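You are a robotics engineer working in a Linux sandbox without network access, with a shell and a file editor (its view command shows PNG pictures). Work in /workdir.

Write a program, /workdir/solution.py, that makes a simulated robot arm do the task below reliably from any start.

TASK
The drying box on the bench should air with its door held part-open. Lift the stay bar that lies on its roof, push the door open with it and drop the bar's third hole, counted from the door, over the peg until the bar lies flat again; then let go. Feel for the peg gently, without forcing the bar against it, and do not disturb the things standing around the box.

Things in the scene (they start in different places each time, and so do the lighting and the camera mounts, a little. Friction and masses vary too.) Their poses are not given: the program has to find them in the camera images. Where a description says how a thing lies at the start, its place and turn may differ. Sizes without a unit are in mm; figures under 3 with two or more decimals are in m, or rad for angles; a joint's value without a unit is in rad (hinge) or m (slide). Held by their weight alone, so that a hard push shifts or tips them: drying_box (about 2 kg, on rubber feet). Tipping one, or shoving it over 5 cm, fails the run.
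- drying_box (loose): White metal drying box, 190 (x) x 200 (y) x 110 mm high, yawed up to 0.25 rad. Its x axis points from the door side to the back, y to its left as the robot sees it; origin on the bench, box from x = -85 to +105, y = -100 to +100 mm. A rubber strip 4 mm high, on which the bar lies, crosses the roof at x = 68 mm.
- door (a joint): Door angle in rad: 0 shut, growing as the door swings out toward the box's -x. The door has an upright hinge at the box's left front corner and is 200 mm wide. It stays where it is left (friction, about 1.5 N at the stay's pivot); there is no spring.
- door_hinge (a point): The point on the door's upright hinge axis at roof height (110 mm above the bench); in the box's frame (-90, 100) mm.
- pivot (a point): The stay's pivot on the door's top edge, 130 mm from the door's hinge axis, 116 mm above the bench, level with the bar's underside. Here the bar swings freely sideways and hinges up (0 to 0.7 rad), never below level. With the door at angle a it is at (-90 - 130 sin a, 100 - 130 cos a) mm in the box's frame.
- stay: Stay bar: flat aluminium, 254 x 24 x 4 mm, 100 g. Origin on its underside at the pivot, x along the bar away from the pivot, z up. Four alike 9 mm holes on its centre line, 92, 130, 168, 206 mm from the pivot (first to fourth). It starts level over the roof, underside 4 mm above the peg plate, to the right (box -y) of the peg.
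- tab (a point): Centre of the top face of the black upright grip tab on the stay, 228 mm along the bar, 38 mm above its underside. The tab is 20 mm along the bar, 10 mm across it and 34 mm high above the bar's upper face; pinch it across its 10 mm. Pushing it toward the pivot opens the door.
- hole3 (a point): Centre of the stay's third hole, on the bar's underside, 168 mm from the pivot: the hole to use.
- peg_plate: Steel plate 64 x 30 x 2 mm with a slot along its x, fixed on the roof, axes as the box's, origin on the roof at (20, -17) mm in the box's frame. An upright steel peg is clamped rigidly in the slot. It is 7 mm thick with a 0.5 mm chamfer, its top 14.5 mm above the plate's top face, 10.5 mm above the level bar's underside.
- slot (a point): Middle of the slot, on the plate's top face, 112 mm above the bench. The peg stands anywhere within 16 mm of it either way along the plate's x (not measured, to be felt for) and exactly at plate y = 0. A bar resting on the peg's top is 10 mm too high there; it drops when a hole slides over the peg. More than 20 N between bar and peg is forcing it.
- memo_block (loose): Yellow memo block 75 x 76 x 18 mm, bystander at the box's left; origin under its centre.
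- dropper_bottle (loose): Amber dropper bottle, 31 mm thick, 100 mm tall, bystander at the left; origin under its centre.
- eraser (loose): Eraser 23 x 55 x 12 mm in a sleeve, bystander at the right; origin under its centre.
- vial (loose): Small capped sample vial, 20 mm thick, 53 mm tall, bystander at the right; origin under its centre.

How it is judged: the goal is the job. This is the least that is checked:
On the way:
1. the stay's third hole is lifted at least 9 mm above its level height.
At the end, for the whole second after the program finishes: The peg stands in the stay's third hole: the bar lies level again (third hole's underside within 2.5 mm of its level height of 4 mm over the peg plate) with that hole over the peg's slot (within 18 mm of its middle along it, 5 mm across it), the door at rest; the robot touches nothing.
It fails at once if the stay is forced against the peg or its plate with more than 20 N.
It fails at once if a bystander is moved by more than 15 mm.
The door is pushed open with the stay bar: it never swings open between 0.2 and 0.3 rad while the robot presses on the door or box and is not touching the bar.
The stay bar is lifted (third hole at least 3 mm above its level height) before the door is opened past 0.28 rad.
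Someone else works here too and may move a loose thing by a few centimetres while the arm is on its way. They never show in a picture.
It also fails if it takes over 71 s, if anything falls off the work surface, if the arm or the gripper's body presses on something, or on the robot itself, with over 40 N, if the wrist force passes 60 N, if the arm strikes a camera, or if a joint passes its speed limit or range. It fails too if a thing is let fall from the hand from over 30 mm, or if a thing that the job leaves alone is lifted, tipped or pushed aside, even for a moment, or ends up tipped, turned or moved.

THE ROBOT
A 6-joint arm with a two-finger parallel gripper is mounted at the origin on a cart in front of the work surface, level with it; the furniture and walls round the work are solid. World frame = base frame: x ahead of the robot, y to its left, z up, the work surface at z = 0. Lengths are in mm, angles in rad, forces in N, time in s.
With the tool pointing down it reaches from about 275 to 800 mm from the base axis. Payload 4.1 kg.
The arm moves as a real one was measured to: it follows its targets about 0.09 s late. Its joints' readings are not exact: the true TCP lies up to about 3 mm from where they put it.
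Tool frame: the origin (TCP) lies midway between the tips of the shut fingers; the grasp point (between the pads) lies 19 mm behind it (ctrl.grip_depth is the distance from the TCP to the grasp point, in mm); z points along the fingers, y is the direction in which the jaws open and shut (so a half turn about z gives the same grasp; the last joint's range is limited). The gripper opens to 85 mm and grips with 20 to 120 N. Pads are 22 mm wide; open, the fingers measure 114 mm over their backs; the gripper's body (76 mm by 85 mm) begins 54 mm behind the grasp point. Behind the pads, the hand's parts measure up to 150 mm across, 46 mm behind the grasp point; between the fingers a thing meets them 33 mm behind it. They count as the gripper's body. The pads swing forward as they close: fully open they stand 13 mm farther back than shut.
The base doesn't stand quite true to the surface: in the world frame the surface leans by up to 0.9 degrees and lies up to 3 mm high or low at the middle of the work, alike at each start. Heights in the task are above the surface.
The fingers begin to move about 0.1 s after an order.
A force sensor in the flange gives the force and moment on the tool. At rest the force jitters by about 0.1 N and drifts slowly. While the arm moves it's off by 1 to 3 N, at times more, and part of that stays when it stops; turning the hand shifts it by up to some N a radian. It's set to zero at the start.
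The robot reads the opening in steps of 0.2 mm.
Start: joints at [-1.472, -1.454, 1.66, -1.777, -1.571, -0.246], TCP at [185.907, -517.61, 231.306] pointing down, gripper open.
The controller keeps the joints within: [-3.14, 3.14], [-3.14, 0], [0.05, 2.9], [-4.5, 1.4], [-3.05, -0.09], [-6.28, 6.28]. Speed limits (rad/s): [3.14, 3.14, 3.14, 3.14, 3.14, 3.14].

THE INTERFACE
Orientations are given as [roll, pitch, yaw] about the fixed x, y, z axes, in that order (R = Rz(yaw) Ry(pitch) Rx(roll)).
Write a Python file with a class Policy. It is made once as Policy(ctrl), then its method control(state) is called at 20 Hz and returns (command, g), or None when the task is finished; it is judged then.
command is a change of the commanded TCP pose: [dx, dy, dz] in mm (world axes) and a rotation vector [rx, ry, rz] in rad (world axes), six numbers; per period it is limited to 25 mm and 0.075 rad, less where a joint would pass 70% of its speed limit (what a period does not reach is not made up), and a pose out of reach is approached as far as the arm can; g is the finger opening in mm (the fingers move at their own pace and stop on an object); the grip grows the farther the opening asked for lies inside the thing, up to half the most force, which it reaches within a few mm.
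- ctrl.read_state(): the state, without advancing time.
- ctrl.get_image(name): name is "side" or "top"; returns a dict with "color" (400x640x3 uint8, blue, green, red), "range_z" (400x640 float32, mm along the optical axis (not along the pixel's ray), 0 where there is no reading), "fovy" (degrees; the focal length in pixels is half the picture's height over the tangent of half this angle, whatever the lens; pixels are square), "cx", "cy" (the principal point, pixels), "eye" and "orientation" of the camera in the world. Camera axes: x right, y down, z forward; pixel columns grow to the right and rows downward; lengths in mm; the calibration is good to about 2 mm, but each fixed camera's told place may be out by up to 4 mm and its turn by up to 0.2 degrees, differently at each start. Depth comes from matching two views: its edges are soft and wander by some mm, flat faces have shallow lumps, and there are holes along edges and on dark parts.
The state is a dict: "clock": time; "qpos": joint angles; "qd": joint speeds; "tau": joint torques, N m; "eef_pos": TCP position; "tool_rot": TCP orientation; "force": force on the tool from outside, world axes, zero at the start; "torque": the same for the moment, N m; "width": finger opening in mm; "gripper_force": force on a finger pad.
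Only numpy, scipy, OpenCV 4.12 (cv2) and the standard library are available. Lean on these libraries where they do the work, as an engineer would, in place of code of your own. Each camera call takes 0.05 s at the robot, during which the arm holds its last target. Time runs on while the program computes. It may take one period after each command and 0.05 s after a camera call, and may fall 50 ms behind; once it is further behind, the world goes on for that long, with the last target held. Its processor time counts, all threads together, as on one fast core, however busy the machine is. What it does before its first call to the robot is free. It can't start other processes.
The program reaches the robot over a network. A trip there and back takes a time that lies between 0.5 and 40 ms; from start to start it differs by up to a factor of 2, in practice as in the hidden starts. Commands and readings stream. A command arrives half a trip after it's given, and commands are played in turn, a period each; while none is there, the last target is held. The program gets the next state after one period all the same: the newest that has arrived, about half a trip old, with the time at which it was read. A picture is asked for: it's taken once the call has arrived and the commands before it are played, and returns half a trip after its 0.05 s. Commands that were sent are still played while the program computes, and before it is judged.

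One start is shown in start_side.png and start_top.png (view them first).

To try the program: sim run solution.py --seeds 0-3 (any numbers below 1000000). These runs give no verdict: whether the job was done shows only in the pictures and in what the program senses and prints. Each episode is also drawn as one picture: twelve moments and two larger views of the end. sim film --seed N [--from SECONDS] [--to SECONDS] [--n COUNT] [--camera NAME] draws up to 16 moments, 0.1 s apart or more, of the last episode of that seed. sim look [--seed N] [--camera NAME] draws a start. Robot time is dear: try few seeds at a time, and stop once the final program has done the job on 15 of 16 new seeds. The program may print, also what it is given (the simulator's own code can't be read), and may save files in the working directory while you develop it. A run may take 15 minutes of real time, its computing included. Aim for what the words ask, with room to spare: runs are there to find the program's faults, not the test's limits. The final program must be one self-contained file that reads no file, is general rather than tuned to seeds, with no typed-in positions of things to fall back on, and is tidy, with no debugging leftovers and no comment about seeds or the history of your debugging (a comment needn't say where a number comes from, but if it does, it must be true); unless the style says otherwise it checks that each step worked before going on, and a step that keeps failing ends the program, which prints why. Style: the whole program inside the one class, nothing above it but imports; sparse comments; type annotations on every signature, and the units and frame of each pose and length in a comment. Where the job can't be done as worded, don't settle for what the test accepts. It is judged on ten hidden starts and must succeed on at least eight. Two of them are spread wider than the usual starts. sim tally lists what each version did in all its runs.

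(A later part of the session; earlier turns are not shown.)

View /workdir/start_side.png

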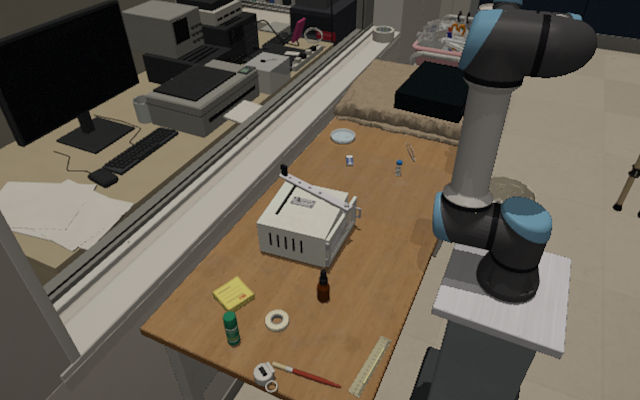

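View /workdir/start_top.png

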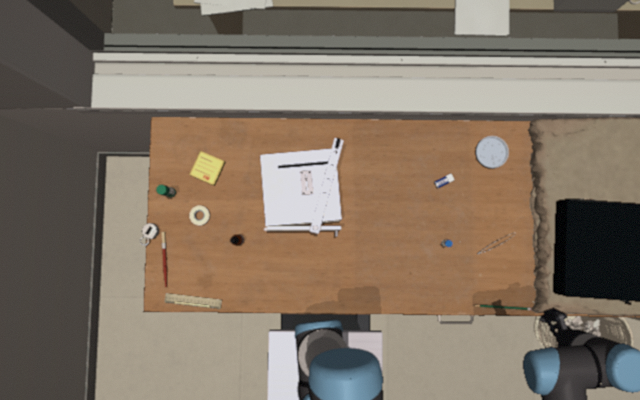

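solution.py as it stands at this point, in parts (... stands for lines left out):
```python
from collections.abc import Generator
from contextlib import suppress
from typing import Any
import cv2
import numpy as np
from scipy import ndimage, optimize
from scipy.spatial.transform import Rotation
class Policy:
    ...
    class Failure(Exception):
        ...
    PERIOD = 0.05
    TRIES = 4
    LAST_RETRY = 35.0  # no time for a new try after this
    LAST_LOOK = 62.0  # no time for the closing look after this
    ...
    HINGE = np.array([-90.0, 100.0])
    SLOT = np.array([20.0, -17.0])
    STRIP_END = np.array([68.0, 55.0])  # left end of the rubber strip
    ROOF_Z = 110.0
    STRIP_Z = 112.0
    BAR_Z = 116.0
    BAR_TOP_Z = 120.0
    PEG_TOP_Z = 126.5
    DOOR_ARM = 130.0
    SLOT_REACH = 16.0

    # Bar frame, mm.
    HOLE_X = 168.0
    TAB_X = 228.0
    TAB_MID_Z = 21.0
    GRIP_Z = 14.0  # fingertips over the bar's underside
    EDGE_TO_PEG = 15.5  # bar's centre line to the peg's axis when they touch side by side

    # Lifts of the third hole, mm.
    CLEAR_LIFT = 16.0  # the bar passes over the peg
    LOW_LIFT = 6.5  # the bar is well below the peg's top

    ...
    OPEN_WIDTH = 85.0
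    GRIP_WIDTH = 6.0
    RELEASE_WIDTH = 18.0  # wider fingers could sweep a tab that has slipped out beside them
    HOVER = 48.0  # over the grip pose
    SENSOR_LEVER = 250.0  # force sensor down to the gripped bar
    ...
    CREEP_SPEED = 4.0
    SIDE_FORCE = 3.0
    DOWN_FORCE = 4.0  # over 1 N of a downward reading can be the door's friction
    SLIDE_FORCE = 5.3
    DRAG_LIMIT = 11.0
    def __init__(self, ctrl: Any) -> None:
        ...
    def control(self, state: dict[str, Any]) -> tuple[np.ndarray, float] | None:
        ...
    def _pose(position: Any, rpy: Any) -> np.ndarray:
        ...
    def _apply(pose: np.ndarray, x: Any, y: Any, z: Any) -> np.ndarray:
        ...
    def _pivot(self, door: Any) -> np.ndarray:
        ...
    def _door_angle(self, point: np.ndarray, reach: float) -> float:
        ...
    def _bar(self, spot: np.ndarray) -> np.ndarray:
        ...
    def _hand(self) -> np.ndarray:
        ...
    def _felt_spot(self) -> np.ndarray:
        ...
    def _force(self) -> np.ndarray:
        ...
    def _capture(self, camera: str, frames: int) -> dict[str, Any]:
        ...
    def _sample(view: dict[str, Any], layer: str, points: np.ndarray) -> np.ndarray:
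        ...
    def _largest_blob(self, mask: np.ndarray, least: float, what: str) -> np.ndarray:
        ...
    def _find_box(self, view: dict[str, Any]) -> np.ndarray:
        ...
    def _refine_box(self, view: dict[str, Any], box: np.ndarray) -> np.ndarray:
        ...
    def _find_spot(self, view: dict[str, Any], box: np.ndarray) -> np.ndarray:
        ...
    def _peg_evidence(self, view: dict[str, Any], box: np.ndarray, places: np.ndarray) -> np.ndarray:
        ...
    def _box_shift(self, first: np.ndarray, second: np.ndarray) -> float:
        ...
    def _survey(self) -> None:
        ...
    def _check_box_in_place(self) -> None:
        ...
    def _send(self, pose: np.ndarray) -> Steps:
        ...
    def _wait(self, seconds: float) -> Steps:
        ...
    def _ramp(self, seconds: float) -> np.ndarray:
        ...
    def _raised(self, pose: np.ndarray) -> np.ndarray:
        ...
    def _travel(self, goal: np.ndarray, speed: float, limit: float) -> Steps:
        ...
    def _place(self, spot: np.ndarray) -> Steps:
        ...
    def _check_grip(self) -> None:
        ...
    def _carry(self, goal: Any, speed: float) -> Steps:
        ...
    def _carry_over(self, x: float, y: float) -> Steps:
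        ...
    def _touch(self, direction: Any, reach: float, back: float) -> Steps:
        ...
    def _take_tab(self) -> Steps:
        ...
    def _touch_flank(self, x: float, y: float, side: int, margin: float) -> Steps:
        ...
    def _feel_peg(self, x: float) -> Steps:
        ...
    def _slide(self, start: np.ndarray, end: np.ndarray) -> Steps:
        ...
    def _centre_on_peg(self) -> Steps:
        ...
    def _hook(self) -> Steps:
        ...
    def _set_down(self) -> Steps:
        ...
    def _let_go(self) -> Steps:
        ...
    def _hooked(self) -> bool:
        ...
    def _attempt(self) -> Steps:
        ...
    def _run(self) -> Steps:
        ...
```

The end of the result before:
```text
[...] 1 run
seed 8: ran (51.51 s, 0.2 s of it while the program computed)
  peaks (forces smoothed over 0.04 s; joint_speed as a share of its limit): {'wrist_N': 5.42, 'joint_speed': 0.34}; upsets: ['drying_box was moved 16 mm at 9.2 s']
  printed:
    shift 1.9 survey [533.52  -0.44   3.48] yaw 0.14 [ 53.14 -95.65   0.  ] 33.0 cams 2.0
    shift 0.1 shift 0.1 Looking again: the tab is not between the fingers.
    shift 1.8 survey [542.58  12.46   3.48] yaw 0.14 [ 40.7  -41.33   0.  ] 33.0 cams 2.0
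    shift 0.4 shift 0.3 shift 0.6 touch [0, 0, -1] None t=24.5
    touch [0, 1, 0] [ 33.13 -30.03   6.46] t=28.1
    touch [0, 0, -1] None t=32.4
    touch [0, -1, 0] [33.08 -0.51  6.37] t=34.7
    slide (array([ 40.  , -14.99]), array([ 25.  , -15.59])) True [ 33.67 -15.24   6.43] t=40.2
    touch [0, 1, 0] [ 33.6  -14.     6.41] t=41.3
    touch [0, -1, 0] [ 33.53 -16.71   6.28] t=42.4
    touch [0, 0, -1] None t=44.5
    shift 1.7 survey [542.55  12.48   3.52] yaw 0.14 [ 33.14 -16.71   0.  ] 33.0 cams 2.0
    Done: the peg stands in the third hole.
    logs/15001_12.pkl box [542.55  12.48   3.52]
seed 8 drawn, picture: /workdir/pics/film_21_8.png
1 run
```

```bash
cd /workdir; sed -i 's/GRIP_Z = 14.0/GRIP_Z = 16.0/' solution.py; cat solution.py; awk 'length>120' solution.py
```

```text
from collections.abc import Generator
from contextlib import suppress
from typing import Any

import cv2
import numpy as np
from scipy import ndimage, optimize
from scipy.spatial.transform import Rotation


class Policy:
    """Props the drying box's door open by hooking the stay's third hole over the peg.

    Lengths are in mm, angles in rad, forces in N, times in s. Poses are 4x4 matrices, in the
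    world frame unless said otherwise. A "spot" is a place of the third hole: x and y in the
    box frame, and its lift above the level height.
    """

    Steps = Generator[tuple[np.ndarray, float], None, Any]

    class Failure(Exception):
        """A step did not work."""

    PERIOD = 0.05
    TRIES = 4
    LAST_RETRY = 35.0  # no time for a new try after this
    LAST_LOOK = 62.0  # no time for the closing look after this

    # Box frame, mm.
    HINGE = np.array([-90.0, 100.0])
    SLOT = np.array([20.0, -17.0])
    STRIP_END = np.array([68.0, 55.0])  # left end of the rubber strip
    ROOF_Z = 110.0
    STRIP_Z = 112.0
    BAR_Z = 116.0
    BAR_TOP_Z = 120.0
    PEG_TOP_Z = 126.5
    DOOR_ARM = 130.0
    SLOT_REACH = 16.0

    # Bar frame, mm.
    HOLE_X = 168.0
    TAB_X = 228.0
    TAB_MID_Z = 21.0
    GRIP_Z = 16.0  # fingertips over the bar's underside
    EDGE_TO_PEG = 15.5  # bar's centre line to the peg's axis when they touch side by side

    # Lifts of the third hole, mm.
    CLEAR_LIFT = 16.0  # the bar passes over the peg
    LOW_LIFT = 6.5  # the bar is well below the peg's top

    # Hand, mm.
    OPEN_WIDTH = 85.0
    GRIP_WIDTH = 6.0
    RELEASE_WIDTH = 18.0  # wider fingers could sweep a tab that has slipped out beside them
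    HOVER = 48.0  # over the grip pose
    SENSOR_LEVER = 250.0  # force sensor down to the gripped bar

    # Feeling: mm/s and N.
    CREEP_SPEED = 4.0
    SIDE_FORCE = 3.0
    DOWN_FORCE = 4.0  # over 1 N of a downward reading can be the door's friction
    SLIDE_FORCE = 5.3
    DRAG_LIMIT = 11.0

    def __init__(self, ctrl: Any) -> None:
        self.ctrl = ctrl
        self.state = ctrl.read_state()
        self.home = self._hand()  # TCP pose that leaves both cameras a free view
        self.target = self.home  # commanded TCP pose
        self.opening = self.OPEN_WIDTH
        self.box = np.eye(4)
        self.side_box = np.eye(4)  # box pose as the side camera alone has it
        self.peg_x: float | None = None  # box frame, mm, as seen
        self.grasp = self._pose([self.TAB_X, 0, self.GRIP_Z], [np.pi, 0, 0])  # TCP pose in the bar frame
        self.spot = np.zeros(3)  # commanded spot
        self.steps = self._run()

    def control(self, state: dict[str, Any]) -> tuple[np.ndarray, float] | None:
        self.state = state
        return next(self.steps, None)

    # Geometry

    @staticmethod
    def _pose(position: Any, rpy: Any) -> np.ndarray:
        pose = np.eye(4)
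        pose[:3, :3] = Rotation.from_euler("xyz", rpy).as_matrix()
        pose[:3, 3] = position
        return pose

    @staticmethod
    def _apply(pose: np.ndarray, x: Any, y: Any, z: Any) -> np.ndarray:
        return np.stack(np.broadcast_arrays(x, y, z), -1) @ pose[:3, :3].T + pose[:3, 3]

    def _pivot(self, door: Any) -> np.ndarray:
        """Pivot (x, y) in the box frame, mm, at a door angle in rad."""
        return self.HINGE - self.DOOR_ARM * np.stack([np.sin(door), np.cos(door)], -1)

    def _door_angle(self, point: np.ndarray, reach: float) -> float:
        """Door angle that puts the pivot `reach` mm from `point` (x, y in the box frame, mm)."""
        dx, dy = point - self.HINGE
        span = np.hypot(dx, dy)
        cosine = (span**2 + self.DOOR_ARM**2 - reach**2) / (2 * span * self.DOOR_ARM)
        return float(np.arccos(np.clip(cosine, -1, 1)) - np.arctan2(dx, -dy))

    def _bar(self, spot: np.ndarray) -> np.ndarray:
        """Bar pose that has the third hole at `spot`."""
        tilt = np.arcsin(spot[2] / self.HOLE_X)
        pivot = self._pivot(self._door_angle(spot[:2], self.HOLE_X * np.cos(tilt)))
        dx, dy = spot[:2] - pivot
        return self.box @ self._pose([*pivot, self.BAR_Z], [0, -tilt, np.arctan2(dy, dx)])

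    def _hand(self) -> np.ndarray:
        return self._pose(self.state["eef_pos"], self.state["tool_rot"])

    def _felt_spot(self) -> np.ndarray:
        """Where the joint readings put the third hole of the gripped bar."""
        hole = np.linalg.solve(self.box, self._hand() @ np.linalg.solve(self.grasp, [self.HOLE_X, 0, 0, 1]))
        return hole[:3] - (0, 0, self.BAR_Z)

    def _force(self) -> np.ndarray:
        """Force on the tool in box axes, N; y is taken from the moment, which is less noisy."""
        force, moment = np.array([self.state["force"], self.state["torque"]]) @ self.box[:3, :3]
        force[1] = moment[0] * 1000 / self.SENSOR_LEVER
        return force

    # Vision

    def _capture(self, camera: str, frames: int) -> dict[str, Any]:
        """Averages some frames; adds the bench pose and each pixel's height over the bench, mm."""
        images = [self.ctrl.get_image(camera) for _ in range(frames)]
        first = images[0]
        ranges = np.array([image["range_z"] for image in images])
        readings = (ranges > 0).sum(0)
        depth = ranges.sum(0) / np.maximum(readings, 1)
        focal = depth.shape[0] / 2 / np.tan(np.radians(first["fovy"]) / 2)
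        pose = self._pose(first["eye"], first["orientation"])
        rows, cols = np.indices(depth.shape)
        points = self._apply(pose, (cols - first["cx"]) / focal * depth, (rows - first["cy"]) / focal * depth, depth)

        sample = points[::2, ::2].reshape(-1, 3)
        sample = sample[(sample[:, 0] > 250) & (np.hypot(sample[:, 0], sample[:, 1]) < 850) & (abs(sample[:, 2]) < 20)]
        if len(sample) < 500:
            raise self.Failure(f"the {camera} camera does not see the bench")
        design = np.c_[sample[:, :2], np.ones(len(sample))]
        inliers = np.ones(len(sample), bool)
        for tolerance in (8, 4, 3, 3):
            plane = np.linalg.lstsq(design[inliers], sample[inliers, 2], rcond=None)[0]
            inliers = abs(design @ plane - sample[:, 2]) < tolerance
        bench = self._pose([0, 0, plane[2]], [plane[1], -plane[0], 0])
        height = (points - bench[:3, 3]) @ bench[:3, 2]
        nearest = ndimage.distance_transform_edt(readings == 0, return_distances=False, return_indices=True)
        grey = np.mean([cv2.cvtColor(image["color"], cv2.COLOR_BGR2GRAY) for image in images], 0)
        return {
            "grey": grey.astype(np.float32),
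            "height": height[tuple(nearest)].astype(np.float32),
            "bench": bench,
            "pose": pose,
            "focal": focal,
            "centre": (first["cx"], first["cy"]),
        }

    @staticmethod
    def _sample(view: dict[str, Any], layer: str, points: np.ndarray) -> np.ndarray:
        """Reads an image layer where world points (mm) appear."""
        local = (points - view["pose"][:3, 3]) @ view["pose"][:3, :3]
        pixels = local[..., :2] / local[..., 2:] * view["focal"] + view["centre"]
        return ndimage.map_coordinates(view[layer], [pixels[..., 1], pixels[..., 0]], order=1)

    def _largest_blob(self, mask: np.ndarray, least: float, what: str) -> np.ndarray:
        labels, _ = ndimage.label(mask, np.ones((3, 3)))
        sizes = np.bincount(labels.ravel(), minlength=2)[1:]
        if sizes.max() < least:
            raise self.Failure(f"{what} is not in the picture")
        return labels == sizes.argmax() + 1

    def _find_box(self, view: dict[str, Any]) -> np.ndarray:
        """Box pose, from the black strip on its roof."""
        cell = 2.0
        x, y = np.mgrid[300:850:cell, -450:450:cell]  # bench frame, mm
        grid = self._apply(view["bench"], x, y, self.STRIP_Z)
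        level = cv2.inRange(self._sample(view, "height", grid), self.ROOF_Z - 7, self.ROOF_Z + 30)
        level = cv2.morphologyEx(level, cv2.MORPH_CLOSE, np.ones((5, 5)))
        level = cv2.morphologyEx(level, cv2.MORPH_OPEN, np.ones((21, 21)))
        roof = self._largest_blob(level, 20000 / cell**2, "the box's roof")
        grey = self._sample(view, "grey", grid)
        dark = grey < 0.5 * cv2.morphologyEx(grey, cv2.MORPH_CLOSE, np.ones((9, 9)))
        dark &= ndimage.binary_erosion(roof, iterations=4)
        if dark.sum() < 250 / cell**2:
            raise self.Failure("the roof's strip is not in the picture")

        # The bar may cut the strip in two, so the dark points vote for a line.
        points = np.c_[x[dark], y[dark]]
        yaws = np.arange(-0.6, 0.6, 0.01)
        distances = points @ [np.cos(yaws), np.sin(yaws)]
        lines = np.arange(distances.min(), distances.max(), 1.0)
        votes = np.array([np.histogram(column, lines)[0] for column in distances.T], float)
        turn, line = np.unravel_index(ndimage.gaussian_filter1d(votes, 2.0).argmax(), votes.shape)
        strip = points[abs(distances[:, turn] - lines[line] - 0.5) < 4]
        end = view["bench"] @ self._pose([*strip[strip[:, 1].argmax()], 0], [0, 0, yaws[turn]])
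        return self._refine_box(view, end @ self._pose([*-self.STRIP_END, 0], [0, 0, 0]))

    def _refine_box(self, view: dict[str, Any], box: np.ndarray) -> np.ndarray:
        """Fits a box pose that is right to some mm to the strip's centre line and left end."""
        across, along = np.arange(-10, 10.1, 0.5), np.arange(-140, 15.1, 0.5)  # from the strip's end, mm
        body, left = along < -8, (along < -8) & (along > -33)
        for _ in range(3):
            grid = self._apply(box, self.STRIP_END[0] + across[:, None], self.STRIP_END[1] + along, self.STRIP_Z)
            grey = self._sample(view, "grey", grid)
            shade = 1 - grey / np.maximum(np.percentile(grey, 80, axis=0), 1)
            weight = np.clip(shade - 0.25, 1e-6, None)
            mass = weight.sum(0)
            centres = across @ weight / mass
            clean = body & (abs(mass / np.median(mass[left]) - 1) < 0.4)
            if np.median(shade.max(0)[left]) < 0.4 or clean.sum() < 60:
                raise self.Failure("the roof's strip is not where it should be")
            slope, offset = optimize.least_squares(
                lambda line: np.polyval(line, along[clean]) - centres[clean], [0, 0], loss="cauchy", f_scale=0.7
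            ).x
            profile = shade[abs(across - offset) < 3].mean(0)
            end = -8 + 0.5 * np.clip(profile[~body] / max(np.median(profile[left]), 0.1), 0, 1).sum()
            box = box @ self._pose([*self.STRIP_END + (offset, end), 0], [0, 0, -np.arctan(slope)])
            box = box @ self._pose([*-self.STRIP_END, 0], [0, 0, 0])
        return box

    def _find_spot(self, view: dict[str, Any], box: np.ndarray) -> np.ndarray:
        """The third hole's spot, from the bar's height and its black tab."""
        door, swing = (axis.ravel() for axis in np.mgrid[-0.02:0.8:0.02, -1.0:0.4:0.012])
        pivots, headings = self._pivot(door), np.c_[np.cos(swing), np.sin(swing)]
        stations = np.linspace(0, self.TAB_X, 20)
        line = pivots[:, None] + stations[:, None] * headings[:, None]
        heights = self._sample(view, "height", self._apply(box, line[..., 0], line[..., 1], self.BAR_TOP_Z))
        tabs = self._apply(box, *line[:, -1].T, self.BAR_Z + self.TAB_MID_Z)
        white = self._sample(view, "grey", self._apply(box, *np.mgrid[-60:60:10, 20:80:10], self.ROOF_Z)).mean()
        score = np.clip((heights - self.ROOF_Z) / 8, 0, 1).mean(1) - self._sample(view, "grey", tabs) / white
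        score += np.clip((self._sample(view, "height", tabs) - self.BAR_TOP_Z) / 20, 0, 1)
        best = score.argmax()

        # The bar either lies level or rests on the peg's top.
        middle = (stations > 90) & (stations < 200)
        slope = np.median((heights[best, middle] - self.BAR_TOP_Z) / stations[middle])
        peg_tilt = (self.PEG_TOP_Z - self.BAR_Z) / np.linalg.norm((self.peg_x, self.SLOT[1]) - pivots[best])
        tilt = peg_tilt if slope > 0.45 * peg_tilt else 0.0
        reach, tab_z = self.TAB_X - tilt * self.TAB_MID_Z, self.BAR_Z + self.TAB_MID_Z + tilt * self.TAB_X

        along, across = np.mgrid[-20:20.1:0.5, -11:11.1:0.5]  # bar frame from the tab, mm
        tab, heading = line[best, -1], headings[best]
        for _ in range(3):
            patch = tab + along[..., None] * heading + across[..., None] * (-heading[1], heading[0])
            grey = self._sample(view, "grey", self._apply(box, patch[..., 0], patch[..., 1], tab_z))
            black = grey < min(np.percentile(grey, 5) + 0.17 * white, 0.5 * white)
            tab = patch[self._largest_blob(black, 300, "the stay's tab")].mean(0)
            pivot = self._pivot(self._door_angle(tab, reach))
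            heading = (tab - pivot) / reach
        return np.append(pivot + self.HOLE_X * heading, self.HOLE_X * tilt)

    def _peg_evidence(self, view: dict[str, Any], box: np.ndarray, places: np.ndarray) -> np.ndarray:
        """How far the depth image bulges, mm, at each place (x in the box frame, mm) along the slot."""
        height = view["height"]
        view["bulge"] = cv2.GaussianBlur(height, (0, 0), 1.0) - cv2.GaussianBlur(height, (0, 0), 3.0)
        grid = self._apply(box, places[:, None], self.SLOT[1], np.linspace(self.BAR_Z + 2, self.PEG_TOP_Z - 2, 4))
        return self._sample(view, "bulge", grid).mean(1)

    def _box_shift(self, first: np.ndarray, second: np.ndarray) -> float:
        """Largest level distance, mm, between the roof's corners in two box poses."""
        corners = ([-85, -85, 105, 105], [-100, 100, -100, 100], self.ROOF_Z)
        return float(np.hypot(*(self._apply(first, *corners) - self._apply(second, *corners))[:, :2].T).max())

    def _survey(self) -> None:
        """Finds the box, the third hole and roughly the peg."""
        side, top = self._capture("side", 6), self._capture("top", 8)
        self.side_box, top_box = self._find_box(side), self._find_box(top)
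        if self._box_shift(top_box, self.side_box) > 25:
            raise self.Failure("the two cameras disagree about the box")
        self.box = top_box.copy()
        self.box[:3, 3] = (top_box[:3, 3] + self.side_box[:3, 3]) / 2
        if self.peg_x is None:  # later on the bar may hide the peg
            places = self.SLOT[0] + np.arange(-self.SLOT_REACH, self.SLOT_REACH + 0.1, 0.5)
            evidence = self._peg_evidence(top, top_box, places) + self._peg_evidence(side, self.side_box, places)
            self.peg_x = float(places[evidence.argmax()])
        self.spot = self._find_spot(top, top_box)

    def _check_box_in_place(self) -> None:
        """Uses the side camera, whose view of the strip the arm leaves free."""
        if self._box_shift(self.side_box, self._refine_box(self._capture("side", 2), self.side_box)) > 4:
            raise self.Failure("the box has been moved")

    # Motion

    def _send(self, pose: np.ndarray) -> Steps:
        turn = Rotation.from_matrix(pose[:3, :3] @ self.target[:3, :3].T).as_rotvec()
        command = np.r_[pose[:3, 3] - self.target[:3, 3], turn]
        self.target = pose
        yield command, self.opening

    def _wait(self, seconds: float) -> Steps:
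        """Holds still; returns the mean force, N in box axes, of the last few periods."""
        forces = []
        for _ in range(round(seconds / self.PERIOD)):
            yield from self._send(self.target)
            forces.append(self._force())
        return np.mean(forces[-3:], 0)

    def _ramp(self, seconds: float) -> np.ndarray:
        t = np.linspace(0, 1, int(max(seconds, 0.3) / self.PERIOD) + 1)[1:]
        return t**3 * (10 - 15 * t + 6 * t**2)

    def _raised(self, pose: np.ndarray) -> np.ndarray:
        return self._pose([0, 0, self.HOVER], [0, 0, 0]) @ pose

    def _travel(self, goal: np.ndarray, speed: float, limit: float) -> Steps:
        """Moves the empty hand straight to `goal` at a mean `speed` in mm/s; gives up at `limit` N."""
        start, rest = self.target, self._force()
        shift = goal[:3, 3] - start[:3, 3]
        turn = Rotation.from_matrix(goal[:3, :3] @ start[:3, :3].T).as_rotvec()
        for share in self._ramp(max(np.linalg.norm(shift) / speed, np.linalg.norm(turn) / 0.6)):
            pose = np.eye(4)
            pose[:3, :3] = Rotation.from_rotvec(share * turn).as_matrix() @ start[:3, :3]
            pose[:3, 3] = start[:3, 3] + share * shift
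            yield from self._send(pose)
            if np.linalg.norm(self._force() - rest) > limit:
                raise self.Failure("the hand ran into something")
        yield from self._wait(0.3)
        if np.linalg.norm(self._hand()[:3, 3] - goal[:3, 3]) > 2:
            self.target = self._hand()  # the controller drops what it could not reach

    def _place(self, spot: np.ndarray) -> Steps:
        self.spot = spot
        yield from self._send(self._bar(spot) @ self.grasp)
        self._check_grip()

    def _check_grip(self) -> None:
        if not (7.5 < self.state["width"] < 13 and self.state["gripper_force"] > 10):
            raise self.Failure("the tab is not between the fingers")

    def _carry(self, goal: Any, speed: float) -> Steps:
        """Moves the third hole straight to the spot `goal` at a mean `speed` in mm/s."""
        start, rest = self.spot, self._force()
        for share in self._ramp(np.linalg.norm(goal - start) / speed):
            yield from self._place(start + share * (goal - start))
            if np.linalg.norm(self._force() - rest) > 14:
                raise self.Failure("the bar is stuck")

    def _carry_over(self, x: float, y: float) -> Steps:
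        """Lifts the bar clear of the peg, then takes the third hole to x, y (box frame, mm)."""
        yield from self._carry([*self.spot[:2], self.CLEAR_LIFT], 20)
        yield from self._carry([x, y, self.CLEAR_LIFT], 32)

    def _touch(self, direction: Any, reach: float, back: float) -> Steps:
        """Creeps up to `reach` mm along `direction` (box axes) and, on contact, `back` mm away again.

        Returns the spot of contact, or None.
        """
        direction = np.array(direction, float)
        step = self.CREEP_SPEED * self.PERIOD
        threshold = self.DOWN_FORCE if direction[2] else self.SIDE_FORCE
        rest = yield from self._wait(0.3)
        for _ in range(round(reach / step)):
            yield from self._place(self.spot + step * direction)
            if (rest - self._force()) @ direction > threshold:
                contact = self._felt_spot()
                start, retreat = self.spot, (self.spot - contact) @ direction + back
                for share in self._ramp(0.3):
                    yield from self._place(start - share * retreat * direction)
                return contact
        return None

    # The job

    def _take_tab(self) -> Steps:
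        grip = self._bar(self.spot) @ self.grasp
        yield from self._wait(0.1)
        for goal, speed, limit in ((self._raised(grip), 260, 25), (grip, 40, 10)):
            yield from self._travel(goal, speed, limit)
            self._check_box_in_place()
        if np.linalg.norm(self._hand()[:3, 3] - grip[:3, 3]) > 2:
            raise self.Failure("the tab is out of reach")
        self.opening = self.GRIP_WIDTH
        yield from self._wait(1.1)
        self._check_grip()

    def _touch_flank(self, x: float, y: float, side: int, margin: float) -> Steps:
        """Sets the bar `margin` mm off the left (side 1) or right (-1) of a peg expected at x, y
        (box frame, mm) and swings it in; returns the third hole's y at contact."""
        for gap in (margin, margin + 10):
            yield from self._carry_over(x, y + side * (self.EDGE_TO_PEG + gap))
            if side < 0:
                self._check_box_in_place()
            if (yield from self._touch([0, 0, -1], self.CLEAR_LIFT - self.LOW_LIFT, 1)) is not None:
                continue
            contact = yield from self._touch([0, -side, 0], gap + 14, 2)
            if contact is None:
                raise self.Failure("the bar's edge did not meet the peg")
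            return contact[1]
        raise self.Failure("the bar cannot be lowered beside the peg")

    def _feel_peg(self, x: float) -> Steps:
        """Touches the peg from both sides; returns its y in the box frame, mm."""
        right = yield from self._touch_flank(x, self.SLOT[1], -1, 9)
        left = yield from self._touch_flank(x, right + self.EDGE_TO_PEG, 1, 4.5)
        if abs(left - right - 2 * self.EDGE_TO_PEG) > 7:
            raise self.Failure("the two touches do not fit the peg")
        return (left + right) / 2

    def _slide(self, start: np.ndarray, end: np.ndarray) -> Steps:
        """Slides the bar lightly over the peg's top, the third hole going from `start` to `end`
        (x, y in the box frame, mm); returns whether the bar dropped."""
        yield from self._carry_over(*start)
        rest = yield from self._wait(0.4)
        length = np.linalg.norm(end - start)
        step = self.CREEP_SPEED * self.PERIOD
        for _ in range(int((2 * length + 25) / step)):
            drag, _, press = self._force() - rest
            slack = np.clip(1 - press / self.SLIDE_FORCE, -1, 1)
            advance = min(np.clip((press - 2.8) / 1.5, 0, 1), np.clip((self.DRAG_LIMIT - drag) / 2, -1, 1))
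            # The tilted bar must sink as it slides, or it would leave the peg.
            sink = slack * (0.3 + 0.7 * abs(slack)) + advance * self.spot[2] / self.HOLE_X
            yield from self._place(self.spot + step * np.append(advance * (end - start) / length, -sink))
            if self.spot[2] < self.LOW_LIFT:
                return True
            if self.spot[0] < end[0]:
                break
        return False

    def _centre_on_peg(self) -> Steps:
        """Checks that the peg stops the bar both ways, as only a hole does, and centres the hole."""
        stops = []
        for side in (1, -1):
            contact = yield from self._touch([0, side, 0], 4, 1.3)
            if contact is None:
                raise self.Failure("the bar came down beside the peg")
            stops.append(contact[1])
        yield from self._carry([self.spot[0], np.mean(stops), self.spot[2]], 10)

    def _hook(self) -> Steps:
        """Opens the door with the bar and brings the third hole down over the peg."""
        peg = np.array([self.peg_x, (yield from self._feel_peg(self.peg_x))])
        heading = peg - self._pivot(self._door_angle(peg, self.HOLE_X))
        far, near = self.SLOT[0] + self.SLOT_REACH + 4, self.SLOT[0] - self.SLOT_REACH - 4
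        for span in ((peg[0] + 7, peg[0] - 8), (far, near)):
            start, end = (peg + (x - peg[0]) * heading / heading[0] for x in span)
            if (yield from self._slide(start, end)):
                break
        else:
            raise self.Failure("the third hole did not drop over the peg")
        yield from self._centre_on_peg()
        yield from self._set_down()
        if self.spot[2] > 2.5:
            raise self.Failure("the bar does not come to lie flat")

    def _set_down(self) -> Steps:
        yield from self._touch([0, 0, -1], self.spot[2], 0.3)

    def _let_go(self) -> Steps:
        """Puts the bar down if it is held up, and rises clear of the tab."""
        if self.opening == self.GRIP_WIDTH:
            if self.spot[2] > 2.5:
                with suppress(self.Failure):
                    self._check_grip()
                    yield from self._set_down()
            self.opening = self.RELEASE_WIDTH
        yield from self._wait(0.4)
        if not np.allclose(self.target, self.home):
            yield from self._travel(self._raised(self.target), 70, 25)
        self.opening = self.OPEN_WIDTH

    def _hooked(self) -> bool:
        """Whether the surveyed bar lies level with its third hole over the slot."""
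        along, across = abs(self.spot[:2] - self.SLOT)
        return bool(self.spot[2] == 0 and along < self.SLOT_REACH + 3 and across < 4)

    def _attempt(self) -> Steps:
        self._survey()
        if self._hooked():
            return
        yield from self._take_tab()
        yield from self._hook()

    def _run(self) -> Steps:
        try:
            for tries_left in reversed(range(self.TRIES)):
                try:
                    yield from self._attempt()
                    break
                except self.Failure as failure:
                    yield from self._let_go()
                    if not tries_left or self.state["clock"] > self.LAST_RETRY:
                        raise
                    print(f"Looking again: {failure}.")
                    yield from self._travel(self.home, 260, 25)
            yield from self._let_go()
            if self.state["clock"] < self.LAST_LOOK:
                yield from self._travel(self.home, 260, 25)
                self._survey()
                if not self._hooked():
                    raise self.Failure("the cameras do not show the third hole on the peg")
            print("Done: the peg stands in the third hole.")
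        except self.Failure as failure:
            print(f"Stopped: {failure}.")
```

```bash
cd /workdir; python3 - <<'E'
s=open('solution.py').read()
def rep(a,b):
    global s
    assert s.count(a)==1,(a,s.count(a)); s=s.replace(a,b)
rep("import numpy as np\n","import numpy as np\nfrom numpy.typing import ArrayLike\n")
rep("    PERIOD = 0.05\n","    PERIOD = 0.05  # s\n")
rep("# no time for a new try","# s; no time for a new try");rep("# no time for the closing","# s; no time for the closing")
rep("# left end of the rubber strip","# left end of the rubber strip; y measured against the roof's edge")
rep("position: Any, rpy: Any) -> np.ndarray:\n",'position: ArrayLike, rpy: ArrayLike) -> np.ndarray:\n        """Pose from a position in mm and roll, pitch, yaw in rad, both in its parent frame."""\n')
rep("x: Any, y: Any, z: Any) -> np.ndarray:\n",'x: ArrayLike, y: ArrayLike, z: ArrayLike) -> np.ndarray:\n        """Takes points (mm) from the frame of `pose` to its parent frame."""\n')
rep("door: Any","door: ArrayLike");rep("goal: Any","goal: ArrayLike");rep("direction: Any","direction: ArrayLike")
rep("    def _hand(self) -> np.ndarray:\n",'    def _hand(self) -> np.ndarray:\n        """TCP pose as read (world frame, mm)."""\n')
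rep('"""Bar pose that has','"""Bar pose (world frame, mm) that has')
rep('"""Box pose, from','"""Box pose (world frame, mm), from')
rep('''"""Fits a box pose that is right to some mm to the strip's centre line and left end."""''','''"""Refines a rough box pose (world frame, mm) on the strip's centre line and left end."""''')
rep('''            slope, offset = optimize.least_squares(
                lambda line: np.polyval(line, along[clean]) - centres[clean], [0, 0], loss="cauchy", f_scale=0.7
            ).x
''','''            slope, offset = optimize.least_squares(
                self._line_errors, [0, 0], loss="cauchy", f_scale=0.7, args=(along[clean], centres[clean])
            ).x
''')
rep("    def _find_box(",'''    @staticmethod
    def _line_errors(line: np.ndarray, x: np.ndarray, y: np.ndarray) -> np.ndarray:
        return np.polyval(line, x) - y

    def _find_box(''')
rep("self.side_box)) > 4:","self.side_box)) > 6:")
rep("    def _send(self, pose: np.ndarray) -> Steps:\n",'    def _send(self, pose: np.ndarray) -> Steps:\n        """Commands a TCP pose (world frame, mm) for one period."""\n')
rep("    def _raised(self, pose: np.ndarray) -> np.ndarray:\n",'    def _raised(self, pose: np.ndarray) -> np.ndarray:\n        """The TCP pose (world frame, mm) at hover height over `pose`."""\n')
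rep('"""Moves the empty hand straight to `goal` at a mean `speed` in mm/s; gives up at `limit` N."""','"""Moves the empty hand to `goal` (world frame, mm) at a mean `speed` in mm/s; gives up at `limit` N."""')
rep("        self.box = np.eye(4)\n","        self.box = np.eye(4)  # world frame, mm\n")
rep("# commanded TCP pose\n","# commanded TCP pose; world frame, mm\n")
rep("leaves both cameras a free view","leaves both cameras a free view; world frame, mm")
rep("alone has it\n","alone has it; world frame, mm\n")
rep("# TCP pose in the bar frame","# TCP pose; bar frame, mm")
rep('''        """Touches the peg from both sides; returns its y in the box frame, mm."""''','''        """Touches a peg expected at x from both sides; returns its y (both in the box frame, mm)."""''')
open('solution.py','w').write(s)
E
awk 'length>120' solution.py; sim run solution.py --seeds 100-103
```

```text
seed 100: ran (38.01 s, 0.05 s of it while the program computed)
  peaks (forces smoothed over 0.04 s; joint_speed as a share of its limit): {'wrist_N': 5.95, 'joint_speed': 0.33}
  printed:
    Done: the peg stands in the third hole.
seed 101: ran (39.55 s, 0.11 s of it while the program computed)
  peaks (forces smoothed over 0.04 s; joint_speed as a share of its limit): {'wrist_N': 5.22, 'joint_speed': 0.35}
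  printed:
    Done: the peg stands in the third hole.
seed 102: ran (46.13 s, 0.17 s of it while the program computed)
  peaks (forces smoothed over 0.04 s; joint_speed as a share of its limit): {'wrist_N': 5.62, 'joint_speed': 0.35}; upsets: ['drying_box was moved 26 mm at 3.1 s']
  printed:
    Looking again: the roof's strip is not where it should be.
    Done: the peg stands in the third hole.
seed 103: ran (44.66 s, 0.05 s of it while the program computed)
  peaks (forces smoothed over 0.04 s; joint_speed as a share of its limit): {'wrist_N': 7.26, 'joint_speed': 0.31}; upsets: ['drying_box was moved 18 mm at 2.8 s']
  printed:
    Looking again: the box has been moved.
    Done: the peg stands in the third hole.
seed 100 drawn, picture: /workdir/pics/film_25_100.png
seed 101 drawn, picture: /workdir/pics/film_25_101.png
seed 102 drawn, picture: /workdir/pics/film_25_102.png
seed 103 drawn, picture: /workdir/pics/film_25_103.png
4 run
```

```bash
cd /workdir; sim run solution.py --seeds 104-109 | grep -v drawn
```

```text
seed 104: ran (38.59 s, 0.12 s of it while the program computed)
  peaks (forces smoothed over 0.04 s; joint_speed as a share of its limit): {'wrist_N': 4.77, 'joint_speed': 0.33}
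  printed:
    Done: the peg stands in the third hole.
seed 105: ran (48.86 s, 0.06 s of it while the program computed)
  peaks (forces smoothed over 0.04 s; joint_speed as a share of its limit): {'wrist_N': 5.75, 'joint_speed': 0.35}; upsets: ['drying_box was moved 29 mm at 5.2 s']
  printed:
    Looking again: the roof's strip is not where it should be.
    Done: the peg stands in the third hole.
seed 106: ran (38.03 s)
  peaks (forces smoothed over 0.04 s; joint_speed as a share of its limit): {'wrist_N': 5.87, 'joint_speed': 0.33}
  printed:
    Done: the peg stands in the third hole.
seed 107: ran (39.69 s, 0.12 s of it while the program computed)
  peaks (forces smoothed over 0.04 s; joint_speed as a share of its limit): {'wrist_N': 5.83, 'joint_speed': 0.35}
  printed:
    Done: the peg stands in the third hole.
seed 108: ran (45.79 s, 0.1 s of it while the program computed)
  peaks (forces smoothed over 0.04 s; joint_speed as a share of its limit): {'wrist_N': 5.65, 'joint_speed': 0.32}; upsets: ['drying_box was moved 27 mm at 2.9 s']
  printed:
    Looking again: the roof's strip is not where it should be.
    Done: the peg stands in the third hole.
seed 109: ran (39.98 s, 0.11 s of it while the program computed)
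  peaks (forces smoothed over 0.04 s; joint_speed as a share of its limit): {'wrist_N': 6.14, 'joint_speed': 0.34}
  printed:
    Done: the peg stands in the third hole.
6 run
```

```bash
cd /workdir; sim run solution.py --seeds 110-115 | grep -v drawn; python3 - <<'E'
import cv2,glob,numpy as np
T=[]
for s in range(100,116):
    im=cv2.imread(glob.glob(f'pics/film_*_{s}.png')[0]); top=im[675:,:600]
    g=top.min(2); m=(g>150).astype('u1'); m[:150]=0; m[320:]=0; m=cv2.morphologyEx(m,cv2.MORPH_OPEN,np.ones((15,15)))
    n,l,st,c=cv2.connectedComponentsWithStats(m); k=1+st[1:,4].argmax() if n>1 else 0; x,y=c[k].astype(int)
    t=cv2.resize(top[y-70:y+100,x-85:x+85],None,fx=2.7,fy=2.7,interpolation=cv2.INTER_CUBIC); cv2.putText(t,str(s),(5,22),0,.7,(0,255,255),2); T.append(t)
cv2.imwrite('pics/ends.png',np.vstack([np.hstack(T[i:i+4]) for i in range(0,16,4)]))
E
sim tally
```

View /workdir/pics/ends.png

```text
seed 110: ran (40.3 s, 0.05 s of it while the program computed)
  peaks (forces smoothed over 0.04 s; joint_speed as a share of its limit): {'wrist_N': 5.41, 'joint_speed': 0.34}
  printed:
    Done: the peg stands in the third hole.
seed 111: ran (37.84 s, 0.05 s of it while the program computed)
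  peaks (forces smoothed over 0.04 s; joint_speed as a share of its limit): {'wrist_N': 5.29, 'joint_speed': 0.33}
  printed:
    Done: the peg stands in the third hole.
seed 112: ran (37.6 s, 0.06 s of it while the program computed)
  peaks (forces smoothed over 0.04 s; joint_speed as a share of its limit): {'wrist_N': 4.49, 'joint_speed': 0.35}
  printed:
    Done: the peg stands in the third hole.
seed 113: ran (38.23 s, 0.07 s of it while the program computed)
  peaks (forces smoothed over 0.04 s; joint_speed as a share of its limit): {'wrist_N': 5.82, 'joint_speed': 0.32}
  printed:
    Done: the peg stands in the third hole.
seed 114: ran (37.64 s, 0.05 s of it while the program computed)
  peaks (forces smoothed over 0.04 s; joint_speed as a share of its limit): {'wrist_N': 5.58, 'joint_speed': 0.3}
  printed:
    Done: the peg stands in the third hole.
seed 115: ran (38.68 s, 0.07 s of it while the program computed)
  peaks (forces smoothed over 0.04 s; joint_speed as a share of its limit): {'wrist_N': 5.27, 'joint_speed': 0.32}
  printed:
    Done: the peg stands in the third hole.
6 run
version 1, cap.py: 6 runs, on seeds 0-5; peak wrist force 0 N, highest fall 0 mm, largest shift of a thing to be left alone 0 mm
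version 2, dev.py: 2 runs, on seeds 0-1; peak wrist force 6 N, highest fall 0 mm, largest shift of a thing to be left alone 0 mm
version 3, dev.py: 3 runs, on seeds 2-4; peak wrist force 6 N, highest fall 0 mm, largest shift of a thing to be left alone 0 mm
version 4, dev.py: 4 runs, on seeds 2-3,5-6; peak wrist force 7 N, highest fall 0 mm, largest shift of a thing to be left alone 0 mm
version 5, fa.py: 1 runs, on seeds 7; peak wrist force 6 N, highest fall 0 mm, largest shift of a thing to be left alone 0 mm
version 6, fb.py: 1 runs, on seeds 8; peak wrist force 9 N, highest fall 0 mm, largest shift of a thing to be left alone 0 mm
version 7, fc.py: 1 runs, on seeds 9; peak wrist force 9 N, highest fall 0 mm, largest shift of a thing to be left alone 0 mm
version 8, fa.py: 1 runs, on seeds 7; peak wrist force 6 N, highest fall 0 mm, largest shift of a thing to be left alone 0 mm
version 9, fb.py: 1 runs, on seeds 5; peak wrist force 7 N, highest fall 0 mm, largest shift of a thing to be left alone 0 mm
version 10, dev.py: 1 runs, on seeds 8; peak wrist force 5 N, highest fall 0 mm, largest shift of a thing to be left alone 0 mm
version 11, solution.py as it stands: 16 runs, on seeds 100-115; peak wrist force 7 N, highest fall 0 mm, largest shift of a thing to be left alone 0 mm
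Traceback (most recent call last):
  File "<stdin>", line 7, in <module>
cv2.error: OpenCV(4.12.0) /io/opencv/modules/imgproc/src/resize.cpp:4208: error: (-215:Assertion failed) !ssize.empty() in function 'resize'
```

```text
The path /workdir/pics/ends.png does not exist. Please provide a valid path.
```

```bash
cd /workdir; python3 - <<'E'
import cv2,glob,numpy as np
T=[]
for s in range(100,116):
    im=cv2.imread(glob.glob(f'pics/film_*_{s}.png')[0]); top=im[675:,:600]
    t=cv2.resize(top[135:325,150:400],None,fx=2,fy=2,interpolation=cv2.INTER_CUBIC); cv2.putText(t,str(s),(5,22),0,.7,(0,255,255),2); T.append(t)
cv2.imwrite('pics/ends.png',np.vstack([np.hstack(T[i:i+4]) for i in range(0,16,4)]))
E
```

View /workdir/pics/ends.png

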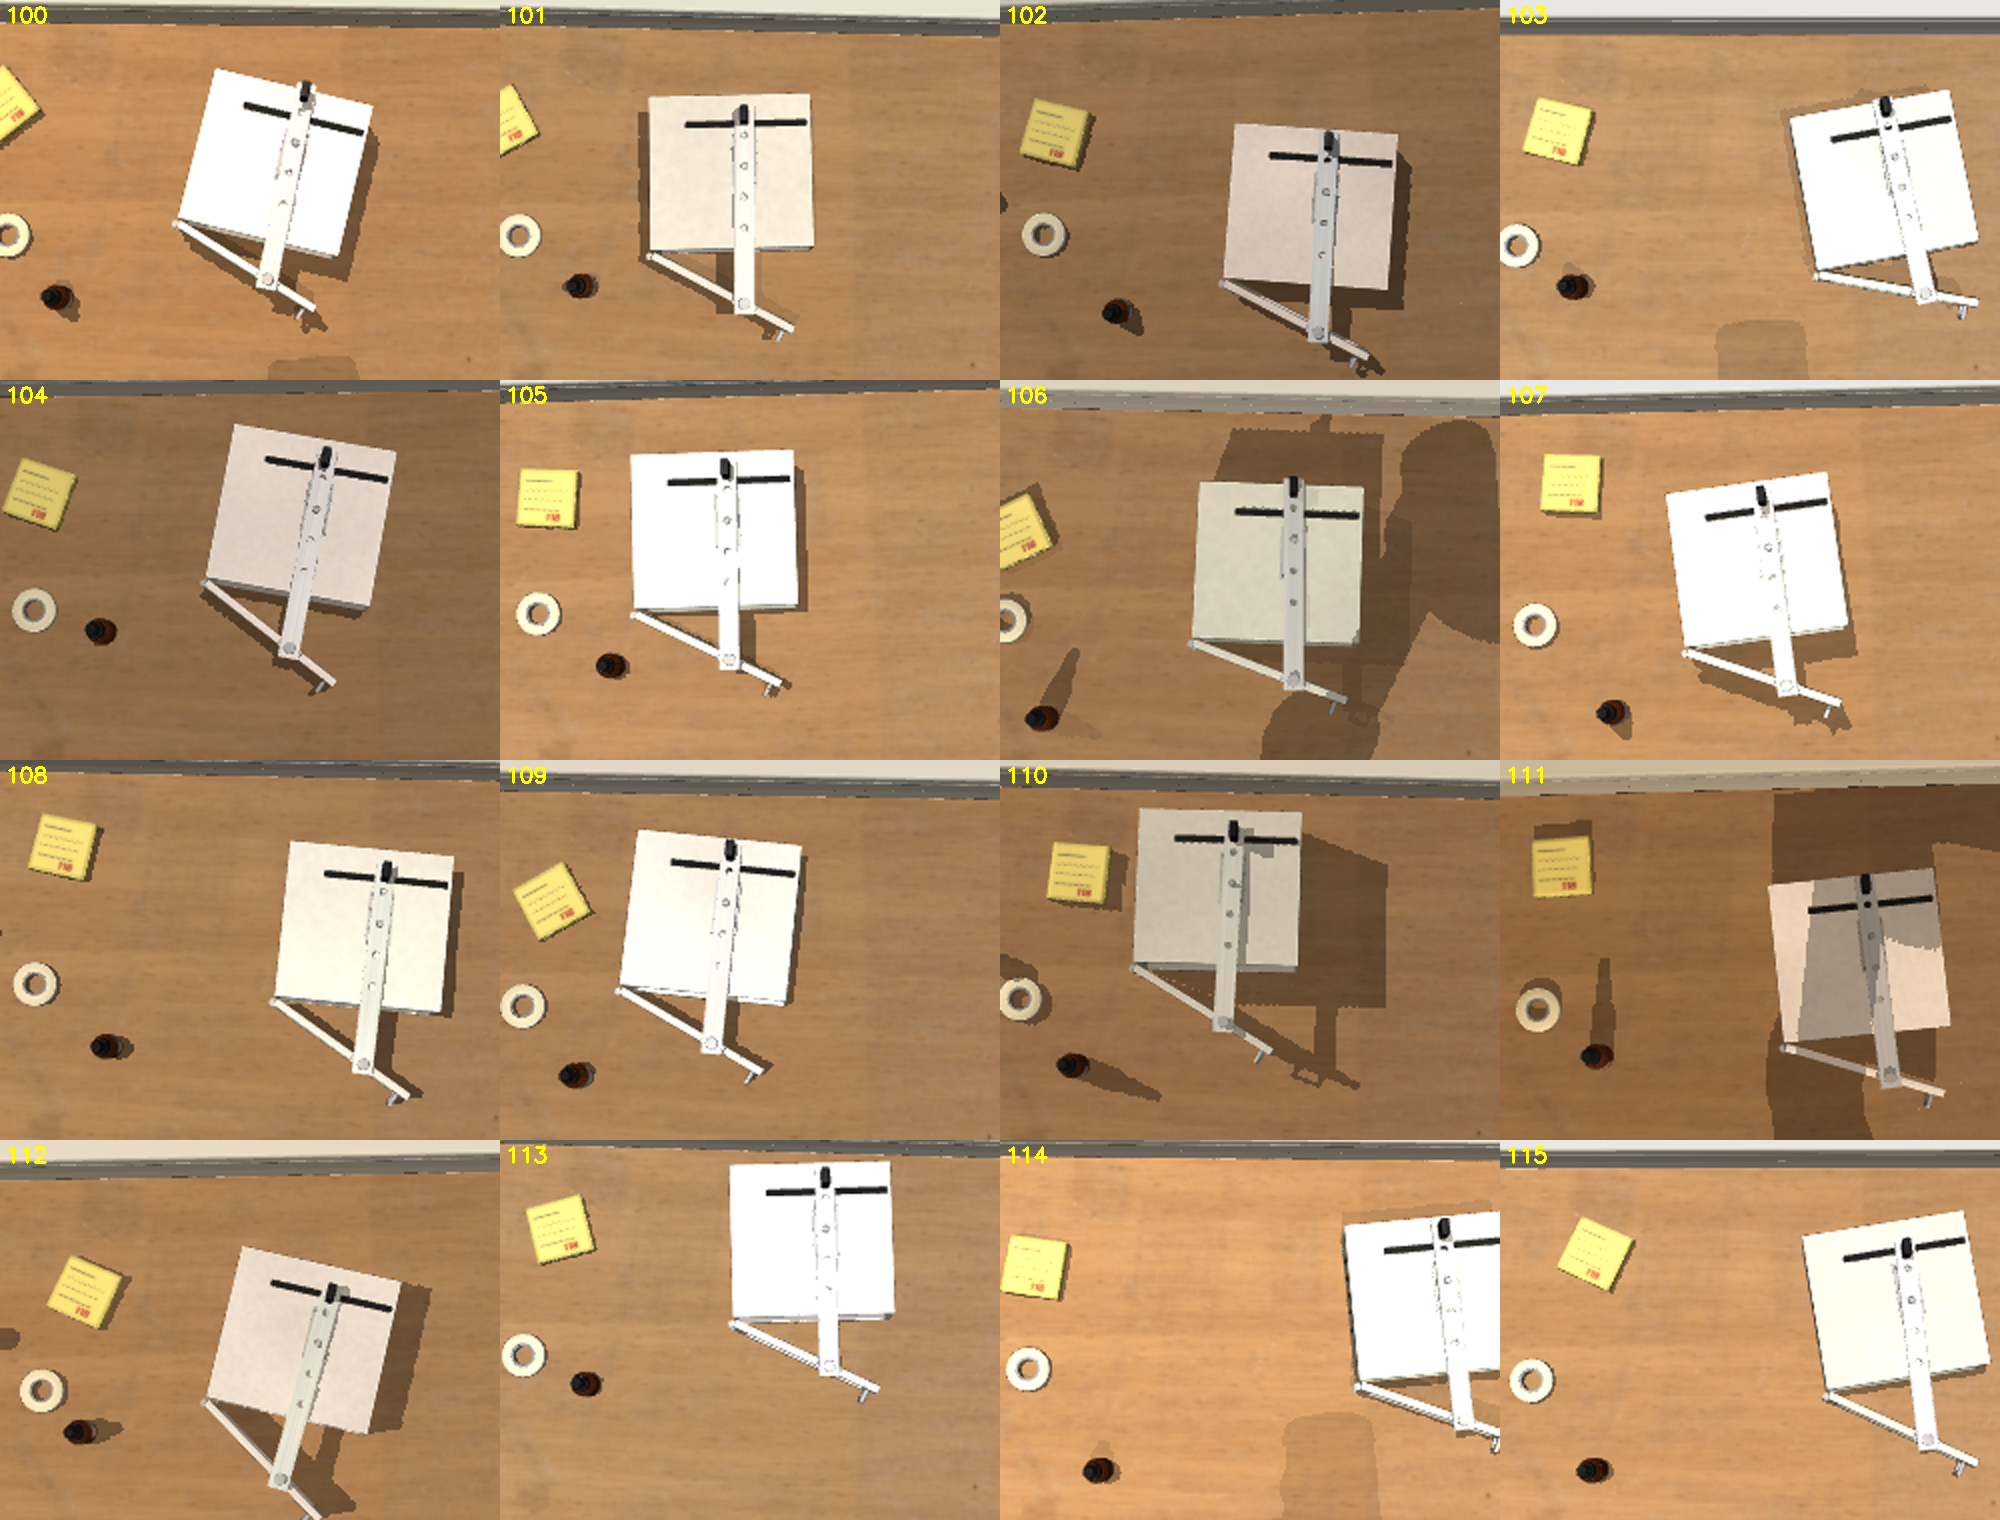

